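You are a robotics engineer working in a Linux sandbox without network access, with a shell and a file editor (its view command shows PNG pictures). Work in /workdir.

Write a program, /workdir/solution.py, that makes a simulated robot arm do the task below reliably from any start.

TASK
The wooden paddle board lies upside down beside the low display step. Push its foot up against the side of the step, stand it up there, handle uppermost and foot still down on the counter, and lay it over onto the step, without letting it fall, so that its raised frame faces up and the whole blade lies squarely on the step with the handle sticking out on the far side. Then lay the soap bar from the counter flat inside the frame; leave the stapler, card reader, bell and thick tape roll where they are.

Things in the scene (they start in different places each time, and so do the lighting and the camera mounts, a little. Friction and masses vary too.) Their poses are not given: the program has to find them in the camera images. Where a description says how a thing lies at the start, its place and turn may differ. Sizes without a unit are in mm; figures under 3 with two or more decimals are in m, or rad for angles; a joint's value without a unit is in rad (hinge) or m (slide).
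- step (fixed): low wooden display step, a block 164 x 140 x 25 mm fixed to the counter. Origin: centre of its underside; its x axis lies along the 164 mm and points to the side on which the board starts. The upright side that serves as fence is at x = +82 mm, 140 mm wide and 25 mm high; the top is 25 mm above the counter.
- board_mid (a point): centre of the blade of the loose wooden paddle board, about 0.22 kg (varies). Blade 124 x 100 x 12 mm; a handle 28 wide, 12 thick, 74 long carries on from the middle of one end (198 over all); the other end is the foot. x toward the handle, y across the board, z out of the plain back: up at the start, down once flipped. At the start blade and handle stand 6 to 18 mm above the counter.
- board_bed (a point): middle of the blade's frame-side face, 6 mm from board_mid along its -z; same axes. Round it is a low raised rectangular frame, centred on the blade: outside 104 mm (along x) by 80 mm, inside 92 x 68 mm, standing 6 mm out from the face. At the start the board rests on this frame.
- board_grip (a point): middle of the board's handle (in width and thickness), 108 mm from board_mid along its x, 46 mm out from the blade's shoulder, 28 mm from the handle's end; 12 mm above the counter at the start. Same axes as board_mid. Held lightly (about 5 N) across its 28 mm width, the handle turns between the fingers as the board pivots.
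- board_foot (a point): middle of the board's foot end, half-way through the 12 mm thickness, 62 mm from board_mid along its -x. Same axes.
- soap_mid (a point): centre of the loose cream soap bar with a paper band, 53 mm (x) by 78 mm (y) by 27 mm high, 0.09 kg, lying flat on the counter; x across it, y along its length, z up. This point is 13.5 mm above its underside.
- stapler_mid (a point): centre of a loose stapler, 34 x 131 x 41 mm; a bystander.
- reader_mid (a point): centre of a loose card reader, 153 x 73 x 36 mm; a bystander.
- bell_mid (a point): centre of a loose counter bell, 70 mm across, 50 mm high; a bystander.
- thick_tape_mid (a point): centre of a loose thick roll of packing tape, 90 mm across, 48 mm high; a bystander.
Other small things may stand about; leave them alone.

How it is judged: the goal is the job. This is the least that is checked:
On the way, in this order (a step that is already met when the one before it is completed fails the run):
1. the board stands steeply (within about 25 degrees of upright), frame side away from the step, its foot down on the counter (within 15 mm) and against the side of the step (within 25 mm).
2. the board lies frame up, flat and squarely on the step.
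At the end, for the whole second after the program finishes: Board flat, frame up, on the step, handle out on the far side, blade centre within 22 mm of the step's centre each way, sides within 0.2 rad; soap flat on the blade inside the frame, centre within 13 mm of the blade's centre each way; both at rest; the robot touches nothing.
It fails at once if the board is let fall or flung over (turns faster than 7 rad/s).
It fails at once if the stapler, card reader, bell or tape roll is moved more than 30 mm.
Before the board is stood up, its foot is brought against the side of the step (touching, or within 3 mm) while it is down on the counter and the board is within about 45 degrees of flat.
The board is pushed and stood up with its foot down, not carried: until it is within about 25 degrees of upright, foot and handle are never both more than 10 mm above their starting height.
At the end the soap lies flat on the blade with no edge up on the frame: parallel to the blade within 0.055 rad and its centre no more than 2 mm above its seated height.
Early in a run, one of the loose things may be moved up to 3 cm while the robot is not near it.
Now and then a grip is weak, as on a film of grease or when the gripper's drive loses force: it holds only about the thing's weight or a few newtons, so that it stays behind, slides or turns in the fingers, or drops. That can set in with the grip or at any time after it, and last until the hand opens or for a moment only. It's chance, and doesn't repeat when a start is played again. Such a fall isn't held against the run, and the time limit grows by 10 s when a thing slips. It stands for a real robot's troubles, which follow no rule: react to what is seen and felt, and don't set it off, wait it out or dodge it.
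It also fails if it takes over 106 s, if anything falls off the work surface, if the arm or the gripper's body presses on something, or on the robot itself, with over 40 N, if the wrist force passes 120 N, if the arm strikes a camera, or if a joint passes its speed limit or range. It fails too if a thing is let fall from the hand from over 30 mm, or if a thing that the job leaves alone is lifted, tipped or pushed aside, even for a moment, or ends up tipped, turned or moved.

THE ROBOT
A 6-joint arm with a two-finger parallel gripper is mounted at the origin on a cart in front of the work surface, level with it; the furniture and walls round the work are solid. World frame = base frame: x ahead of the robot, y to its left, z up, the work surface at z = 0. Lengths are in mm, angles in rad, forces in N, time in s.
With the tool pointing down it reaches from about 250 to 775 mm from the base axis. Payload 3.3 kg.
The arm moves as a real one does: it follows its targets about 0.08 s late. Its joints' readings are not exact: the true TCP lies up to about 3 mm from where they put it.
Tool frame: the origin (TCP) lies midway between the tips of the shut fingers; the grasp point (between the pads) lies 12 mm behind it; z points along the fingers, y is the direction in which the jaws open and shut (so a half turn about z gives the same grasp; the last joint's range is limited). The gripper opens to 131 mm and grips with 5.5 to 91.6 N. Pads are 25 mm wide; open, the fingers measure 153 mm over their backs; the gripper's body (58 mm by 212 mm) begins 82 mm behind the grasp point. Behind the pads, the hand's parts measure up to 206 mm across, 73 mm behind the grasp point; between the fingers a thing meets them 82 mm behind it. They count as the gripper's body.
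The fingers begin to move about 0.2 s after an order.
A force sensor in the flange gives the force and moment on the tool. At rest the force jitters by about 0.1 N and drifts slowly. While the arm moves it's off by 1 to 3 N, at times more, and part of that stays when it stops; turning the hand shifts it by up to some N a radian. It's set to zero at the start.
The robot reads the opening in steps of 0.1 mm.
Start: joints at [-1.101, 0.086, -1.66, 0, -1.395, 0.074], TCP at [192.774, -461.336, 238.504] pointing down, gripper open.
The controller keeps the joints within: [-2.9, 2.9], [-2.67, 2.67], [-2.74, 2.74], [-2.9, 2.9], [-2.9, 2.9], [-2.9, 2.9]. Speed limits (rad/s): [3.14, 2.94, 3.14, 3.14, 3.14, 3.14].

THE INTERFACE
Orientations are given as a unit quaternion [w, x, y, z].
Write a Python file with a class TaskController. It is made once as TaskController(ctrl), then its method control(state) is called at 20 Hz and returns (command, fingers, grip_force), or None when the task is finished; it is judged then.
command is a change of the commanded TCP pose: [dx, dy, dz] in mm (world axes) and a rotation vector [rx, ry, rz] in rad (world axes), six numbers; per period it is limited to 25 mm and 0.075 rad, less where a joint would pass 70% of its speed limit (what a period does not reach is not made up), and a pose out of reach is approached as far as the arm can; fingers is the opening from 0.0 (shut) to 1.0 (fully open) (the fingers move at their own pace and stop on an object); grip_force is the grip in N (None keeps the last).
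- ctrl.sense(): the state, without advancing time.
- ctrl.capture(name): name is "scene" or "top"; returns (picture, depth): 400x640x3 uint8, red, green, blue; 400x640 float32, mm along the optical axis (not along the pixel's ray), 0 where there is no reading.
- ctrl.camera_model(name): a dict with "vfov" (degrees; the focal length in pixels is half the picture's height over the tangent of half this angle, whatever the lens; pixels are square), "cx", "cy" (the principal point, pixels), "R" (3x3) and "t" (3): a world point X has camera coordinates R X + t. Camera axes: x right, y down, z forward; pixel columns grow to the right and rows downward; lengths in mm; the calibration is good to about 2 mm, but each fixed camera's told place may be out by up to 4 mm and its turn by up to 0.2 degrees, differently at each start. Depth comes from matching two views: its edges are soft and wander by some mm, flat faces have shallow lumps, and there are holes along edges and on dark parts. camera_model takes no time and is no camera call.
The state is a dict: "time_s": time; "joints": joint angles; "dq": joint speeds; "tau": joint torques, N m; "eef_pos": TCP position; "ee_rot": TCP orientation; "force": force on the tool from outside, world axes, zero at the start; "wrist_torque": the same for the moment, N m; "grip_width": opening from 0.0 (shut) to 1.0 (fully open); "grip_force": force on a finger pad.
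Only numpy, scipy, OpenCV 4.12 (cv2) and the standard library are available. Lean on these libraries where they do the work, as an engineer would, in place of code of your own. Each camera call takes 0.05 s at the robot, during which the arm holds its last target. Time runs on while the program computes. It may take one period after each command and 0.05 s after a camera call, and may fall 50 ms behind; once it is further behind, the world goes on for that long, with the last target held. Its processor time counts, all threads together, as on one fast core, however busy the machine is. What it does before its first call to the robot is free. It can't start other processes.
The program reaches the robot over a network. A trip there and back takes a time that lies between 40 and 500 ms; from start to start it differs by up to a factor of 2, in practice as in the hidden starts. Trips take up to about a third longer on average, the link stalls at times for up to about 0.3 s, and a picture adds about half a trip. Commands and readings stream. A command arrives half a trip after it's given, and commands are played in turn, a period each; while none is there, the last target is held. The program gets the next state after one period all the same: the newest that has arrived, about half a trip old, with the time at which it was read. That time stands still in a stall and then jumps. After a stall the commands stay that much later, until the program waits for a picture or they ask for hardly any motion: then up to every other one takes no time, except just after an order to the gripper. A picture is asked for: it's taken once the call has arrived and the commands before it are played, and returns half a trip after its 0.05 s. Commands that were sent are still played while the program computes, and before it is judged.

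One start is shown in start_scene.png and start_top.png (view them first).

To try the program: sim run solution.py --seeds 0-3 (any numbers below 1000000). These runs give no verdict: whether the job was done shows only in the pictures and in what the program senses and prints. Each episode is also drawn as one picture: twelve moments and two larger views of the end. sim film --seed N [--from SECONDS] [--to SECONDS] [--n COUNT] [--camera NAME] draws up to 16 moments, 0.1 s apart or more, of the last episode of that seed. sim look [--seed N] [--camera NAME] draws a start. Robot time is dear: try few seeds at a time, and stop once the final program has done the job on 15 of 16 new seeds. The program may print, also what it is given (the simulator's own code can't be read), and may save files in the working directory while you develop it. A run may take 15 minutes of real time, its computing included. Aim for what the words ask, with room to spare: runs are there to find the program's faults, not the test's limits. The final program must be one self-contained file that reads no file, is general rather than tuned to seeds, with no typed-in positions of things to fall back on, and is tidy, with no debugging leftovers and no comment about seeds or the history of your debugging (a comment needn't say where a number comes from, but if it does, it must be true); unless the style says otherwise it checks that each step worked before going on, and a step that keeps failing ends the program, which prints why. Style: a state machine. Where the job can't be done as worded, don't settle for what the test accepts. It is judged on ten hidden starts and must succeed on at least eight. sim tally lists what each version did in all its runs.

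View /workdir/start_scene.png

View /workdir/start_top.png

```bash
cd /workdir; ls -la; sim --help; sim run --help; sim film --help; sim look --help; nproc; python3 -V; python3 -c "import matplotlib; print(1)"
```

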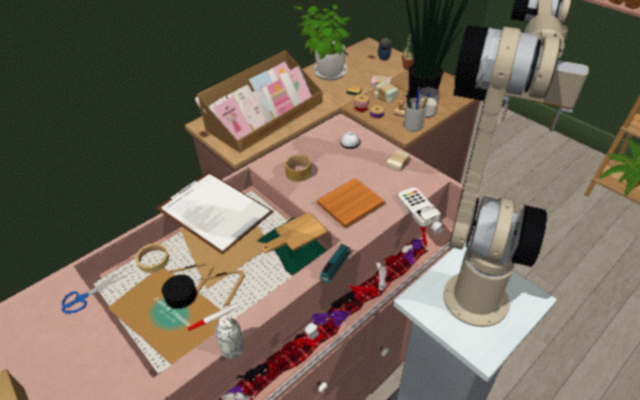

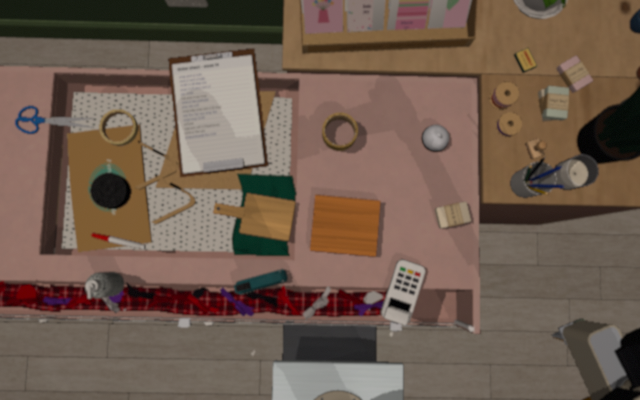

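```text
total 724
drwxr-xr-x  3 agent agent   4096 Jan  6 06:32 .
drwxr-xr-x 23 root  root    4096 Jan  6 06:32 ..
drwxr-xr-x  2 agent agent   4096 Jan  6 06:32 pics
-rw-r--r--  1 agent agent 442346 Jan  1  1970 start_scene.png
-rw-r--r--  1 agent agent 283006 Jan  1  1970 start_top.png
usage: sim [-h] {run,look,film,tally} ...

positional arguments:
  {run,look,film,tally}

options:
  -h, --help            show this help message and exit
usage: sim run [-h] [--seeds SEEDS] [--film] program

positional arguments:
  program

options:
  -h, --help     show this help message and exit
  --seeds SEEDS
  --film
usage: sim film [-h] [--seed SEED] [--from START] [--to STOP] [--n N]
                [--camera CAMERA]

options:
  -h, --help       show this help message and exit
  --seed SEED
  --from START
  --to STOP
  --n N
  --camera CAMERA
usage: sim look [-h] [--seed SEED] [--camera CAMERA]

options:
  -h, --help       show this help message and exit
  --seed SEED
  --camera CAMERA
4
Python 3.13.15
Traceback (most recent call last):
  File "<string>", line 1, in <module>
    import matplotlib; print(1)
    ^^^^^^^^^^^^^^^^^
ModuleNotFoundError: No module named 'matplotlib'
```

```bash
cd /workdir; mkdir -p data; cat > cap.py <<'E'
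import numpy as np, pickle, time, os
class TaskController:
    def __init__(s, ctrl):
        s.c=ctrl; d={}
        st=ctrl.sense(); print(st)
        for n in ("top","scene"):
            d[n]=[ctrl.capture(n) for _ in range(2)]; d[n+"_m"]=ctrl.camera_model(n)
            print(n,d[n+"_m"], ctrl.sense()["time_s"])
        d["st"]=st
        pickle.dump(d,open("data/cap_%d.pkl"%time.time_ns(),"wb"))
    def control(s,state): return None
E
sim run cap.py --seeds 0-7; ls data pics; sim tally
```

```text
seed 0: ran (2.74 s)
  peaks (forces smoothed over 0.04 s; joint_speed as a share of its limit): {'wrist_N': 0.02, 'joint_speed': 0.0}
  printed:
    {'time_s': 0.0, 'joints': array([-1.10101245e+00,  8.64910646e-02, -1.66076606e+00,  1.18083848e-04,
           -1.39520076e+00,  7.39678922e-02]), 'dq': array([ 1.49402824e-03, -7.79214411e-04, -2.47903546e-03, -1.03802083e-03,
           -2.49343281e-03, -1.37199862e-05]), 'tau': array([ 4.47582251e-03, -2.23928772e+01,  2.30505733e+01, -9.82025519e-01,
            4.23225563e-03,  2.86351736e-03]), 'eef_pos': array([ 192.70550181, -461.12532254,  238.08683447]), 'ee_rot': array([-2.63152281e-04,  8.32328621e-01, -5.54282307e-01, -3.48258220e-04]), 'force': array([0., 0., 0.]), 'wrist_torque': array([-6.27189659e-05, -8.82475888e-04,  5.33818842e-04]), 'grip_force': 0.0, 'grip_width': 0.9998932764140877}
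    top {'vfov': 40.09883651189418, 'cx': 324.3090005072078, 'cy': 196.88412138359615, 'R': array([[ 0.00408914, -0.99998979,  0.00192411],
           [-0.99508459, -0.00425945, -0.09893695],
           [ 0.09894413, -0.00151008, -0.99509184]]), 't': array([  58.62779708,  554.85268851, 1308.28207733])} 0.6167
    scene {'vfov': 44.037666260344, 'cx': 322.8412152314068, 'cy': 196.67876101095302, 'R': array([[-0.69694801, -0.71684459, -0.01993241],
           [-0.48401062,  0.49072229, -0.72451732],
           [ 0.5291476 , -0.49530341, -0.68896832]]), 't': array([ 385.37893676,  268.23875015, 1326.5526193 ])} 1.3417
seed 1: ran (2.79 s)
  peaks (forces smoothed over 0.04 s; joint_speed as a share of its limit): {'wrist_N': 0.02, 'joint_speed': 0.0}
  printed:
    {'time_s': 0.0, 'joints': array([-1.10099749e+00,  8.65047733e-02, -1.66078692e+00,  1.03194353e-04,
           -1.39519653e+00,  7.40074581e-02]), 'dq': array([-3.97088803e-04,  5.53891211e-04, -2.07569280e-03, -1.36748813e-05,
            2.76895561e-03,  2.37243543e-03]), 'tau': array([ 6.00171666e-03, -2.24021042e+01,  2.30540559e+01, -9.80980542e-01,
            1.20078726e-02,  6.60154070e-03]), 'eef_pos': array([ 192.70424613, -461.11766055,  238.07104845]), 'ee_rot': array([-2.64211073e-04,  8.32322518e-01, -5.54291460e-01, -3.65081313e-04]), 'force': array([0., 0., 0.]), 'wrist_torque': array([0.0102284 , 0.00681854, 0.00385417]), 'grip_force': 0.0, 'grip_width': 0.9998932764140877}
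    top {'vfov': 40.09883651189418, 'cx': 324.3090005072078, 'cy': 196.88412138359615, 'R': array([[-0.01934323, -0.99979206,  0.00645521],
           [-0.99705327,  0.01881007, -0.07437037],
           [ 0.07423348, -0.00787475, -0.9972098 ]]), 't': array([  50.98602516,  523.14673807, 1318.85005616])} 0.6417
    scene {'vfov': 44.037666260344, 'cx': 322.8412152314068, 'cy': 196.67876101095302, 'R': array([[-0.66736967, -0.74471572, -0.00402687],
           [-0.50998323,  0.46094351, -0.72625628],
           [ 0.54271063, -0.48262778, -0.68741225]]), 't': array([ 422.43947469,  289.0991453 , 1322.20697187])} 1.3833
seed 2: ran (3.49 s)
  peaks (forces smoothed over 0.04 s; joint_speed as a share of its limit): {'wrist_N': 0.02, 'joint_speed': 0.0}
  printed:
    {'time_s': 0.0, 'joints': array([-1.10097736e+00,  8.65052853e-02, -1.66077730e+00,  1.16688932e-04,
           -1.39521280e+00,  7.40194588e-02]), 'dq': array([-0.00073812, -0.00115352,  0.00199862,  0.00108683,  0.00144386,
           -0.00202457]), 'tau': array([ 4.50110054e-03, -2.24083068e+01,  2.30502983e+01, -9.82165794e-01,
            4.87073809e-03, -5.01973615e-03]), 'eef_pos': array([ 192.71690526, -461.11020498,  238.07459805]), 'ee_rot': array([-2.71751592e-04,  8.32324116e-01, -5.54289057e-01, -3.64943216e-04]), 'force': array([0., 0., 0.]), 'wrist_torque': array([-0.00015702,  0.00148596,  0.00112055]), 'grip_force': 0.0, 'grip_width': 0.9998932764140877}
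    top {'vfov': 40.09883651189418, 'cx': 324.3090005072078, 'cy': 196.88412138359615, 'R': array([[-0.02902729, -0.99956544, -0.00513365],
           [-0.9950697 ,  0.02938323, -0.09472552],
           [ 0.0948352 ,  0.00235871, -0.99549019]]), 't': array([  63.89754747,  536.62626715, 1335.24362049])} 0.925
    scene {'vfov': 44.037666260344, 'cx': 322.8412152314068, 'cy': 196.67876101095302, 'R': array([[-0.67221768, -0.74035249,  0.00125537],
           [-0.51113357,  0.46286581, -0.72422214],
           [ 0.5355986 , -0.48747659, -0.6895656 ]]), 't': array([ 383.9522396 ,  288.49528888, 1331.41837722])} 2.025
seed 3: ran (2.86 s)
  peaks (forces smoothed over 0.04 s; joint_speed as a share of its limit): {'wrist_N': 0.02, 'joint_speed': 0.0}
  printed:
    {'time_s': 0.0, 'joints': array([-1.10099187e+00,  8.65025938e-02, -1.66079224e+00,  1.14989010e-04,
           -1.39517640e+00,  7.39995763e-02]), 'dq': array([-0.00118848,  0.00143819,  0.00055885,  0.0016312 , -0.00075342,
           -0.00138236]), 'tau': array([-1.38822995e-03, -2.24187277e+01,  2.30487130e+01, -9.74271514e-01,
            8.19119503e-03, -9.60171344e-04]), 'eef_pos': array([ 192.71257614, -461.11893867,  238.06907193]), 'ee_rot': array([-2.65095245e-04,  8.32325692e-01, -5.54286701e-01, -3.54828542e-04]), 'force': array([0., 0., 0.]), 'wrist_torque': array([-0.00805225,  0.0012612 ,  0.00613843]), 'grip_force': 0.0, 'grip_width': 0.9998932764140877}
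    top {'vfov': 40.09883651189418, 'cx': 324.3090005072078, 'cy': 196.88412138359615, 'R': array([[-0.01256215, -0.99990991, -0.00472905],
           [-0.99655922,  0.01290726, -0.08187255],
           [ 0.08192621,  0.00368428, -0.99663159]]), 't': array([  56.23875733,  535.28965549, 1336.13013295])} 0.6667
    scene {'vfov': 44.037666260344, 'cx': 322.8412152314068, 'cy': 196.67876101095302, 'R': array([[-0.65693931, -0.75374509,  0.01729378],
           [-0.52750281,  0.4431236 , -0.72483258],
           [ 0.53867572, -0.48529353, -0.68870797]]), 't': array([ 395.53116031,  302.64558583, 1333.14132876])} 1.45
seed 4: ran (2.88 s)
  peaks (forces smoothed over 0.04 s; joint_speed as a share of its limit): {'wrist_N': 0.02, 'joint_speed': 0.0}
  printed:
    {'time_s': 0.0, 'joints': array([-1.10099397e+00,  8.65054031e-02, -1.66078152e+00,  1.26983243e-04,
           -1.39519341e+00,  7.39985566e-02]), 'dq': array([-0.00017237,  0.00071939, -0.00051828, -0.00112055, -0.00147539,
            0.00063679]), 'tau': array([ 3.27395761e-03, -2.24137663e+01,  2.30486815e+01, -9.79375378e-01,
           -1.42210735e-03, -3.80163472e-03]), 'eef_pos': array([ 192.71458467, -461.11612122,  238.07206029]), 'ee_rot': array([-2.72475159e-04,  8.32324808e-01, -5.54288023e-01, -3.55893030e-04]), 'force': array([0., 0., 0.]), 'wrist_torque': array([ 0.00142841, -0.00267159,  0.01250175]), 'grip_force': 0.0, 'grip_width': 0.9998932764140877}
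    top {'vfov': 40.09883651189418, 'cx': 324.3090005072078, 'cy': 196.88412138359615, 'R': array([[-0.03153559, -0.99948627,  0.00571809],
           [-0.99439619,  0.0307964 , -0.10113263],
           [ 0.10090457, -0.00887533, -0.99485652]]), 't': array([  55.71455714,  559.19066874, 1301.68088596])} 0.6833
    scene {'vfov': 44.037666260344, 'cx': 322.8412152314068, 'cy': 196.67876101095302, 'R': array([[-0.67481384, -0.73796883,  0.00531847],
           [-0.51336522,  0.46423   , -0.72176635],
           [ 0.53017208, -0.48978823, -0.69211636]]), 't': array([ 403.83403964,  291.46608723, 1346.89097212])} 1.4583
seed 5: ran (3.2 s)
  peaks (forces smoothed over 0.04 s; joint_speed as a share of its limit): {'wrist_N': 0.02, 'joint_speed': 0.0}
  printed:
    {'time_s': 0.0, 'joints': array([-1.10099074e+00,  8.64895420e-02, -1.66078541e+00,  9.21776503e-05,
           -1.39519057e+00,  7.39797611e-02]), 'dq': array([ 8.69614519e-04,  2.95796848e-03, -1.07367056e-03, -2.34068248e-03,
            6.29656894e-04, -5.67177444e-05]), 'tau': array([ 3.96997053e-03, -2.24266628e+01,  2.30416337e+01, -9.76132187e-01,
           -3.31067239e-03,  3.32484290e-03]), 'eef_pos': array([ 192.70555176, -461.12114328,  238.07988473]), 'ee_rot': array([-2.53915575e-04,  8.32332605e-01, -5.54276323e-01, -3.57856267e-04]), 'force': array([0., 0., 0.]), 'wrist_torque': array([-0.01203157, -0.00423164, -0.00102646]), 'grip_force': 0.0, 'grip_width': 0.9998932764140877}
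    top {'vfov': 40.09883651189418, 'cx': 324.3090005072078, 'cy': 196.88412138359615, 'R': array([[-0.01847304, -0.99982759,  0.00188121],
           [-0.99415416,  0.01816796, -0.1064304 ],
           [ 0.10637787, -0.0038363 , -0.99431837]]), 't': array([  55.35263647,  543.9428742 , 1330.41109495])} 0.8083
    scene {'vfov': 44.037666260344, 'cx': 322.8412152314068, 'cy': 196.67876101095302, 'R': array([[-0.6721583 , -0.74034518, -0.00960357],
           [-0.49294483,  0.45714667, -0.7402853 ],
           [ 0.55245689, -0.49285488, -0.67222425]]), 't': array([ 423.77638149,  302.45985441, 1324.11257174])} 1.7583
seed 6: ran (3.61 s)
  peaks (forces smoothed over 0.04 s; joint_speed as a share of its limit): {'wrist_N': 0.02, 'joint_speed': 0.0}
  printed:
    {'time_s': 0.0, 'joints': array([-1.10101379e+00,  8.64870851e-02, -1.66078595e+00,  1.08571706e-04,
           -1.39521778e+00,  7.40168769e-02]), 'dq': array([-0.00135186,  0.0024296 ,  0.00046104, -0.00133647, -0.00108929,
            0.00084081]), 'tau': array([ 1.08590682e-03, -2.24145090e+01,  2.30498327e+01, -9.72781276e-01,
            1.16049444e-02,  3.19535468e-03]), 'eef_pos': array([ 192.69551834, -461.11434353,  238.08005312]), 'ee_rot': array([-2.67154483e-04,  8.32315129e-01, -5.54302555e-01, -3.64908181e-04]), 'force': array([0., 0., 0.]), 'wrist_torque': array([ 0.00148814, -0.00805172,  0.00555196]), 'grip_force': 0.0, 'grip_width': 0.9998932764140877}
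    top {'vfov': 40.09883651189418, 'cx': 324.3090005072078, 'cy': 196.88412138359615, 'R': array([[ 0.02304996, -0.99972813, -0.00351603],
           [-0.9954835 , -0.02262783, -0.09219863],
           [ 0.092094  ,  0.00562532, -0.99573443]]), 't': array([  26.76000959,  535.03005373, 1336.38495643])} 0.975
    scene {'vfov': 44.037666260344, 'cx': 322.8412152314068, 'cy': 196.67876101095302, 'R': array([[-0.68904724, -0.72453283, -0.01631192],
           [-0.48883863,  0.48127775, -0.72760465],
           [ 0.53502402, -0.49338008, -0.68580274]]), 't': array([ 421.18236506,  292.27251874, 1344.52984101])} 2.1333
seed 7: ran (3.64 s)
  peaks (forces smoothed over 0.04 s; joint_speed as a share of its limit): {'wrist_N': 0.02, 'joint_speed': 0.0}
  printed:
    {'time_s': 0.0, 'joints': array([-1.10100831e+00,  8.65059133e-02, -1.66078914e+00,  8.64332407e-05,
           -1.39519329e+00,  7.39846052e-02]), 'dq': array([-0.000964  ,  0.00017512,  0.00040407,  0.00034642,  0.00205441,
           -0.00159449]), 'tau': array([ 3.09124671e-03, -2.24065756e+01,  2.30441294e+01, -9.66070721e-01,
           -5.20921592e-04, -9.73669908e-03]), 'eef_pos': array([ 192.69425454, -461.12259144,  238.07027959]), 'ee_rot': array([-2.57059673e-04,  8.32326667e-01, -5.54285231e-01, -3.69182091e-04]), 'force': array([0., 0., 0.]), 'wrist_torque': array([ 0.00948835, -0.00330724, -0.00876063]), 'grip_force': 0.0, 'grip_width': 0.9998932764140877}
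    top {'vfov': 40.09883651189418, 'cx': 324.3090005072078, 'cy': 196.88412138359615, 'R': array([[-0.0166373 , -0.99952176,  0.02606643],
           [-0.99671992,  0.01451436, -0.07961615],
           [ 0.07919974, -0.02730553, -0.99648473]]), 't': array([  33.38140925,  531.69759332, 1313.10537181])} 0.9917
    scene {'vfov': 44.037666260344, 'cx': 322.8412152314068, 'cy': 196.67876101095302, 'R': array([[-0.67360493, -0.73902308, -0.01006373],
           [-0.48958352,  0.4563635 , -0.74299417],
           [ 0.55368256, -0.4955575 , -0.66922222]]), 't': array([ 393.89745799,  304.5351685 , 1320.87326489])} 2.1667
8 run
data:
cap_1799217197437137320.pkl
cap_1799217197512015341.pkl
cap_1799217197636642599.pkl
cap_1799217198035945257.pkl
cap_1799217207427682191.pkl
cap_1799217207632899017.pkl
cap_1799217208089334438.pkl
cap_1799217210010130814.pkl

pics:
version 1, cap.py: 8 runs, on seeds 0-7; peak wrist force 0 N, highest fall 0 mm, largest shift of a thing to be left alone 0 mm
The program as it stands hasn't run.
```

```bash
cd /workdir; cat > v.py <<'E'
import numpy as np, pickle, glob, cv2
fs=sorted(glob.glob('data/cap_*.pkl'))
def cloud(dep,m):
    f=200/np.tan(np.radians(m['vfov']/2)); v,u=np.mgrid[:400,:640]
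    X=np.stack([(u-m['cx'])/f*dep,(v-m['cy'])/f*dep,dep],-1)
    return (X-m['t'])@m['R']
if __name__=="__main__":
  for cam,sl in (('top',np.s_[60:340,160:520]),('scene',np.s_[90:320,200:500])):
    rows=[];rows2=[]
    for fn in fs:
        d=pickle.load(open(fn,'rb')); im,dep=d[cam][0]; P=cloud(dep,d[cam+'_m'])
        h=cv2.applyColorMap(np.clip((P[...,2]+10)/65*255,0,255).astype(np.uint8),cv2.COLORMAP_TURBO); h[dep==0]=0
        rows.append(cv2.resize(im[sl][...,::-1],None,fx=1.4,fy=1.4,interpolation=cv2.INTER_CUBIC)); rows2.append(cv2.resize(h[sl],None,fx=1.4,fy=1.4,interpolation=0))
    cv2.imwrite(cam+'_a.png',np.vstack([np.hstack(rows[:4]),np.hstack(rows2[:4]),np.hstack(rows[4:]),np.hstack(rows2[4:])]))
E
python3 v.py
```

View /workdir/top_a.png

View /workdir/scene_a.png

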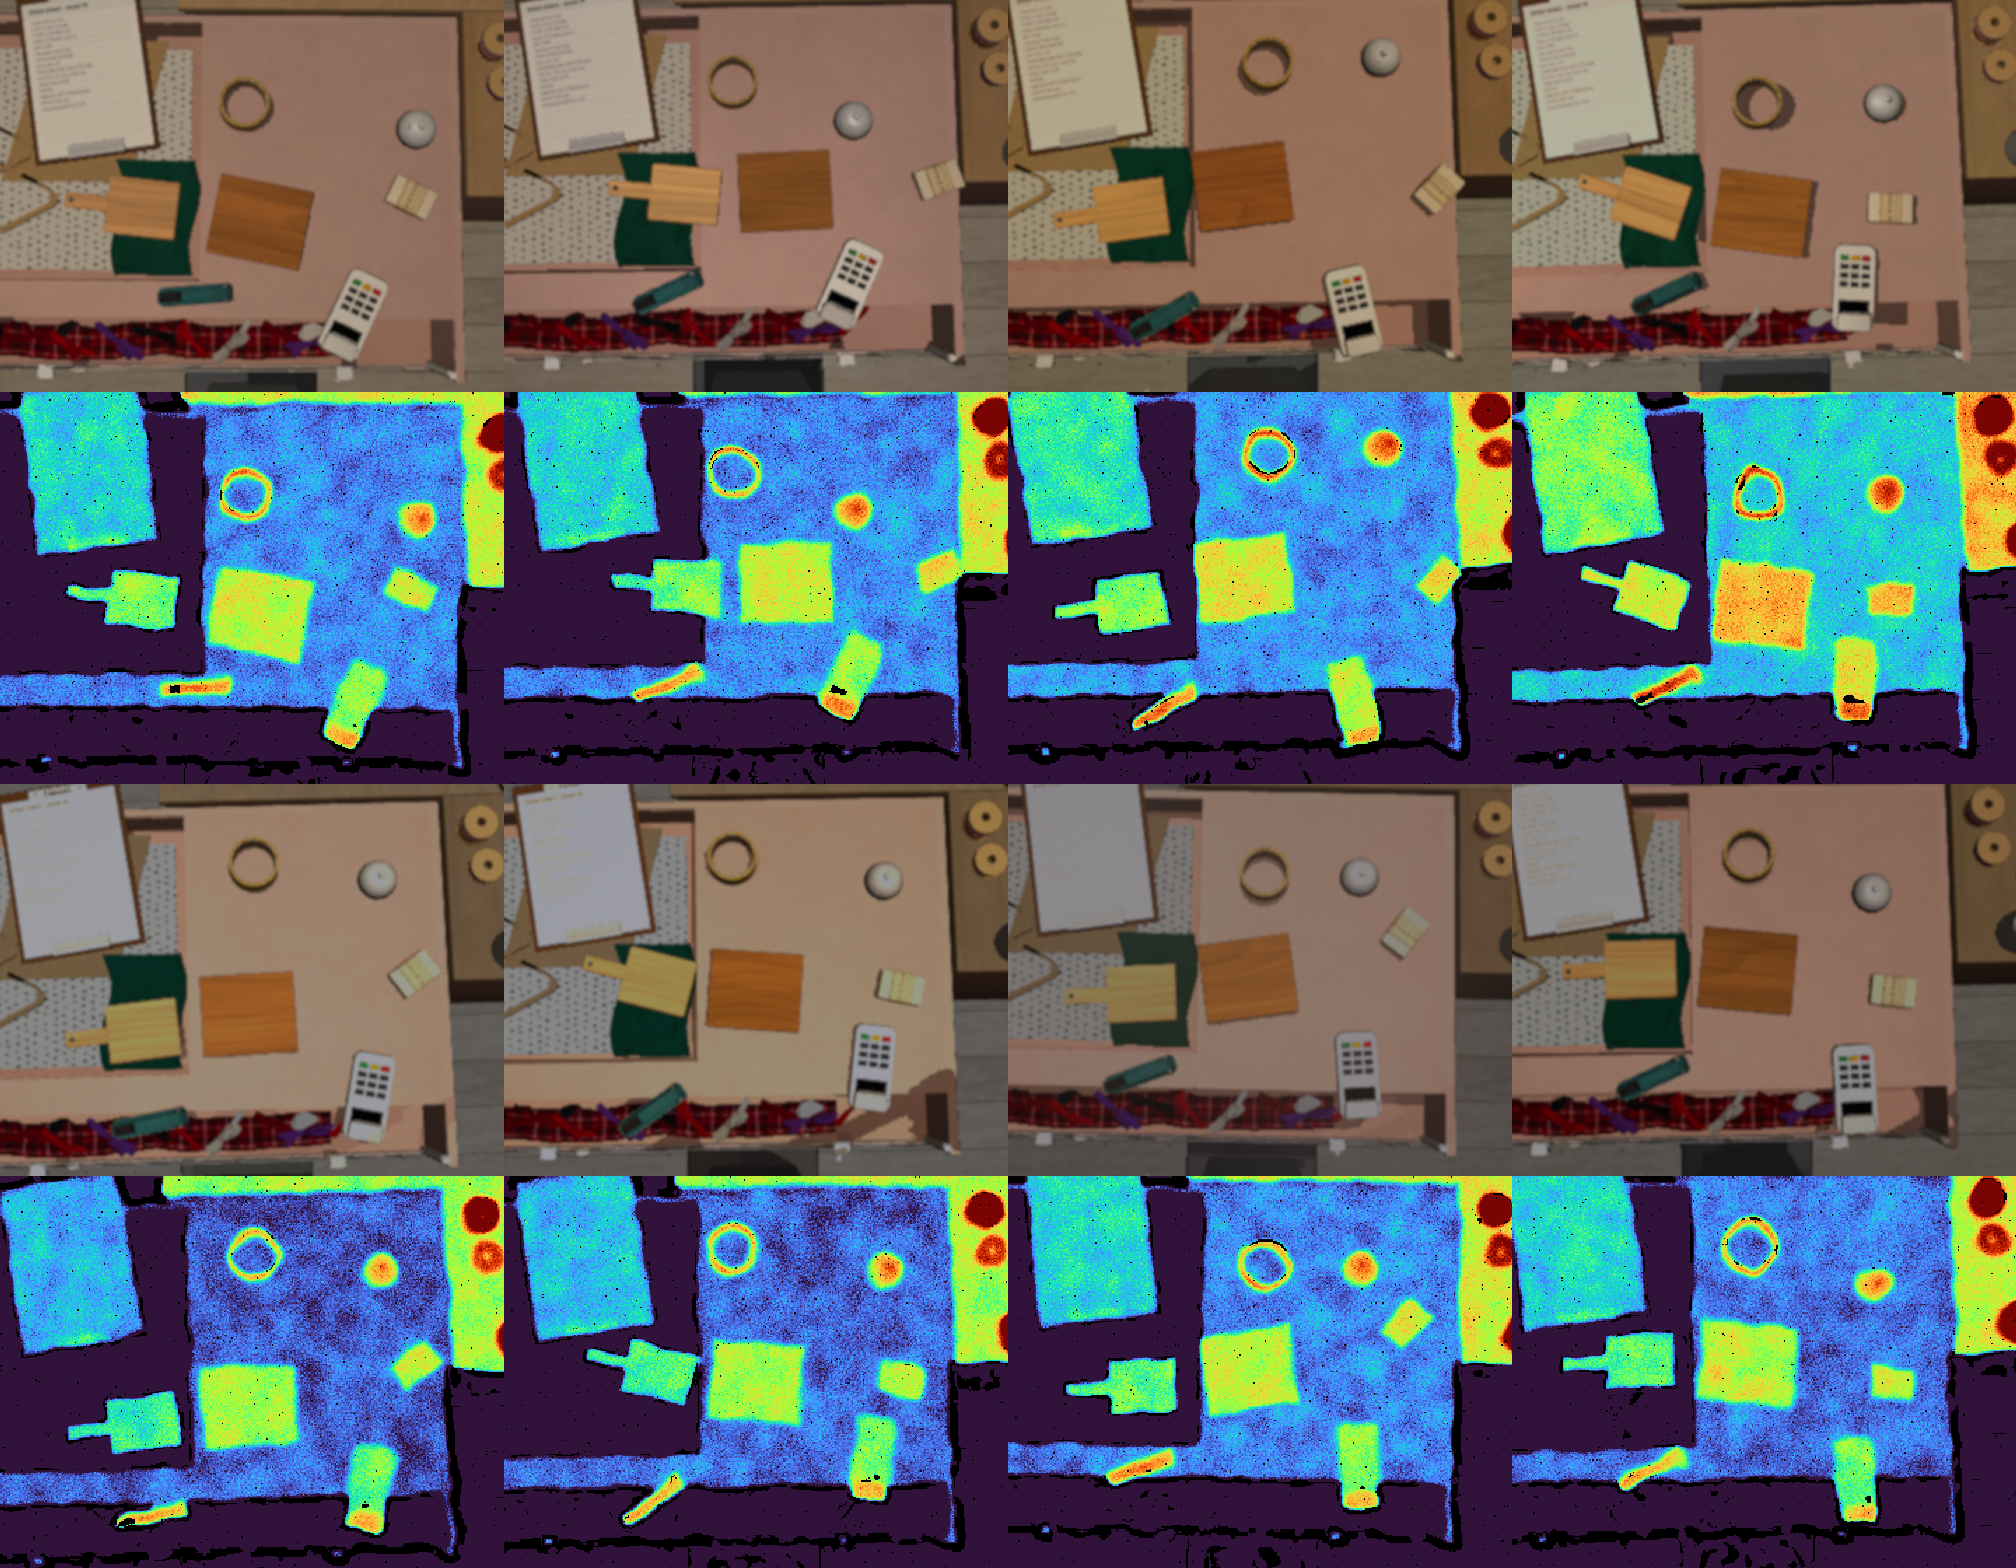

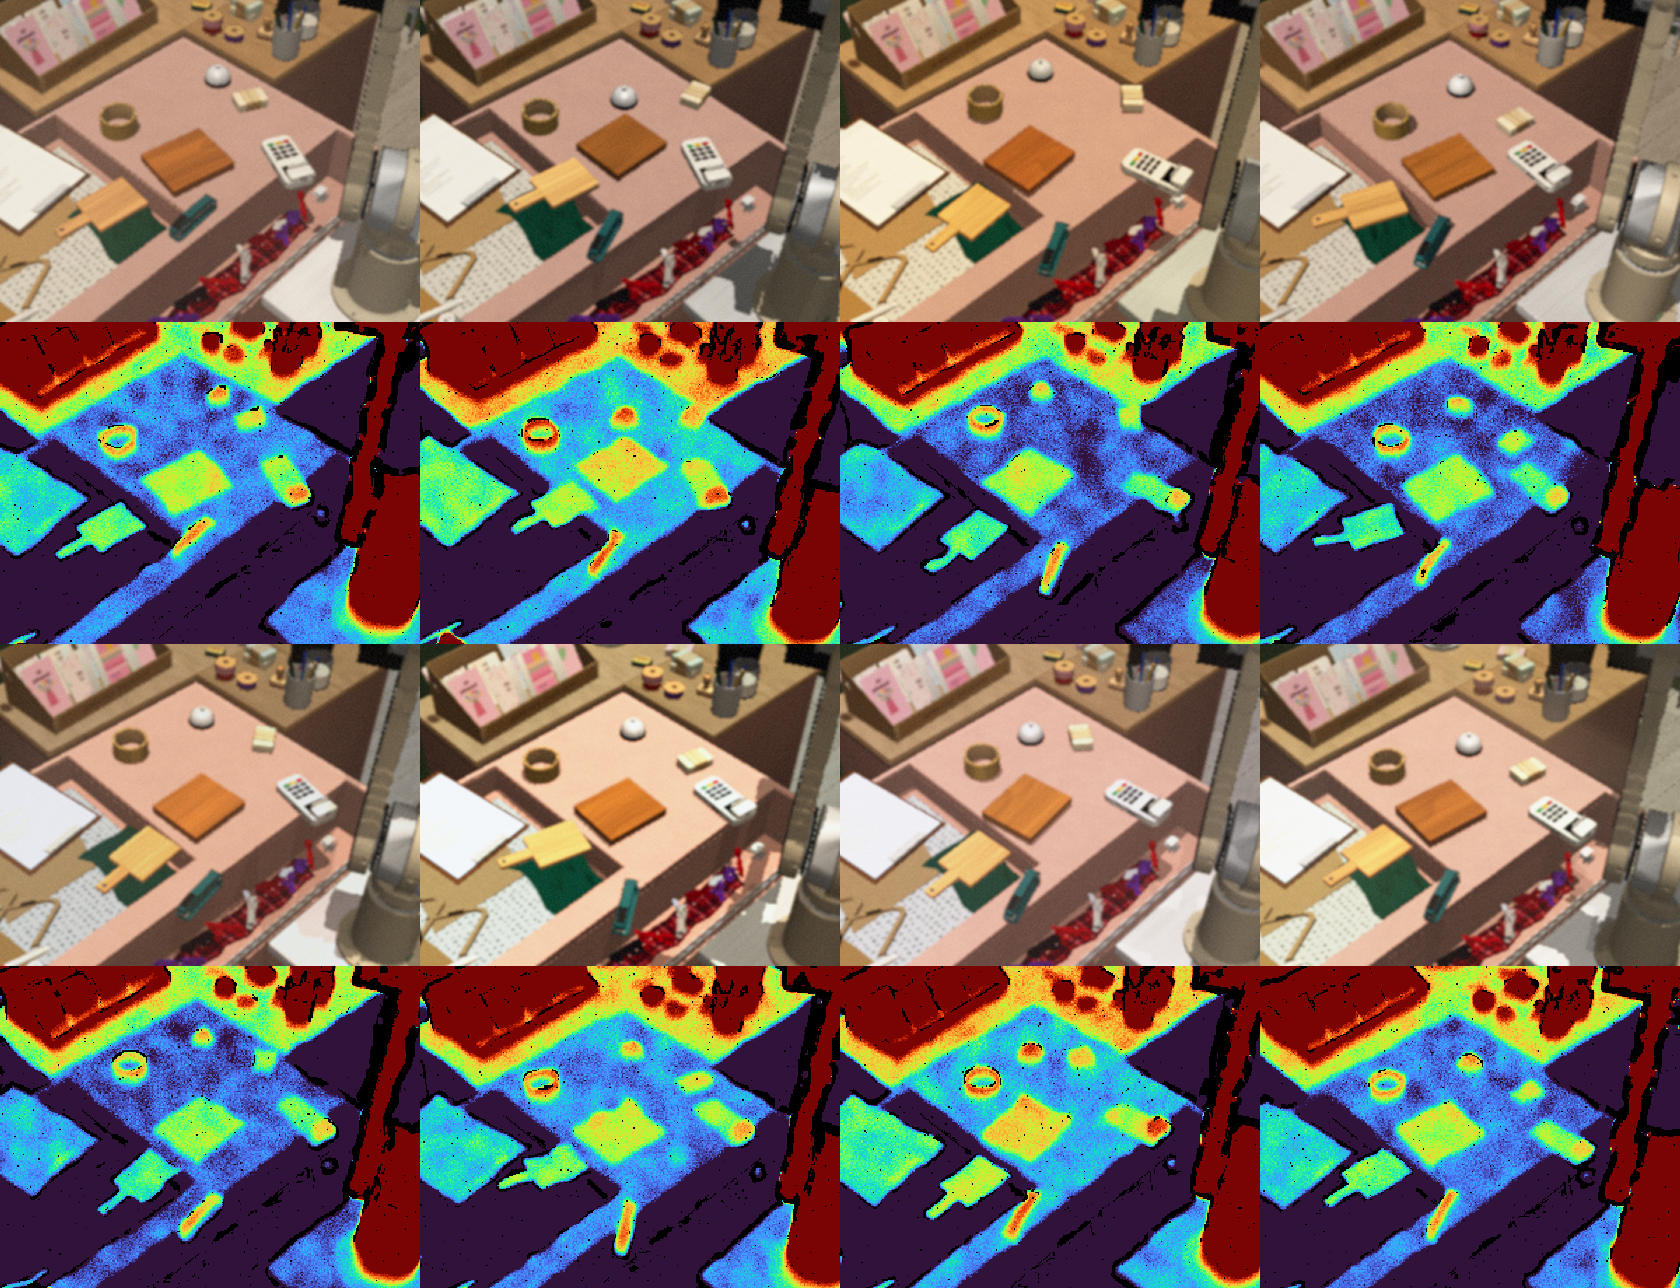

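```bash
cd /workdir; cat > v2.py <<'E'
from v import *
def ortho(im,m,z,x0,x1,y0,y1,s):
    f=200/np.tan(np.radians(m['vfov']/2))
    X,Y=np.meshgrid(np.arange(x1,x0,-s),np.arange(y1,y0,-s),indexing='ij')
    C=np.stack([X,Y,np.full_like(X,z)],-1)@m['R'].T+m['t']
    return cv2.remap(im,(C[...,0]/C[...,2]*f+m['cx']).astype('f4'),(C[...,1]/C[...,2]*f+m['cy']).astype('f4'),cv2.INTER_CUBIC)
if __name__=="__main__":
  rows=[]
  for fn in fs:
    d=pickle.load(open(fn,'rb')); m=d['top_m']; print(-m['R'].T@m['t'], -d['scene_m']['R'].T@d['scene_m']['t'])
    a,b=d['top'][0][1],d['top'][1][1]; ok=(a>0)&(b>0); df=(a-b)[130:180,360:420]; df=np.clip(df,-20,20); print(df.std(), cv2.blur(df,(9,9)).std(), cv2.blur(cloud(np.where(a>0,a,b),m)[...,2],(9,9))[150:185,370:410].std())
    rows.append((ortho(d['top'][0][0],m,25,320,620,-440,320,.8)[...,::-1]*1.3).clip(0,255).astype('u1'))
  cv2.imwrite('o.png',np.hstack([np.vstack(rows[:4]),np.vstack(rows[4:])]))
E
python3 v2.py
```

View /workdir/o.png

```text
[ 422.43878797   62.9661795  1356.6434495 ] [-303.52264667  801.67211258 1115.97788088]
4.8084564 1.4076266 1.5027355174411468
[ 424.69023902   44.40188169 1375.72098155] [-298.64449532  810.98513138 1130.67220446]
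4.7761602 1.7932786 9.779873028888948
[ 424.68857105   51.5206163  1353.74768648] [-288.21677395  819.4727557  1120.56244625]
4.5569043 1.1898484 1.679838020873737
[ 409.2072092    44.95251218 1380.38215897] [-307.54670907  799.7606844  1126.55298083]
4.7193956 1.753435 1.2631037409773929
[ 426.46850307   50.01771553 1351.2195561 ] [-291.94263038  822.40098428 1140.42791265]
4.7291284 1.3130939 1.3162982782390469
[ 400.25929813   50.56461579 1380.64012698] [-297.57428747  828.06762986 1118.07693452]
4.894024 1.6741818 2.1081991788799894
[ 408.9237296    31.34171123 1380.10763667] [-286.26711692  827.86042466 1141.61138671]
4.724545 1.6740242 2.0503290018556544
[ 426.51135618   61.50322852 1349.95102972] [-316.91782438  806.68922977 1114.18967745]
4.59604 1.4080391 1.6009694677194137
```

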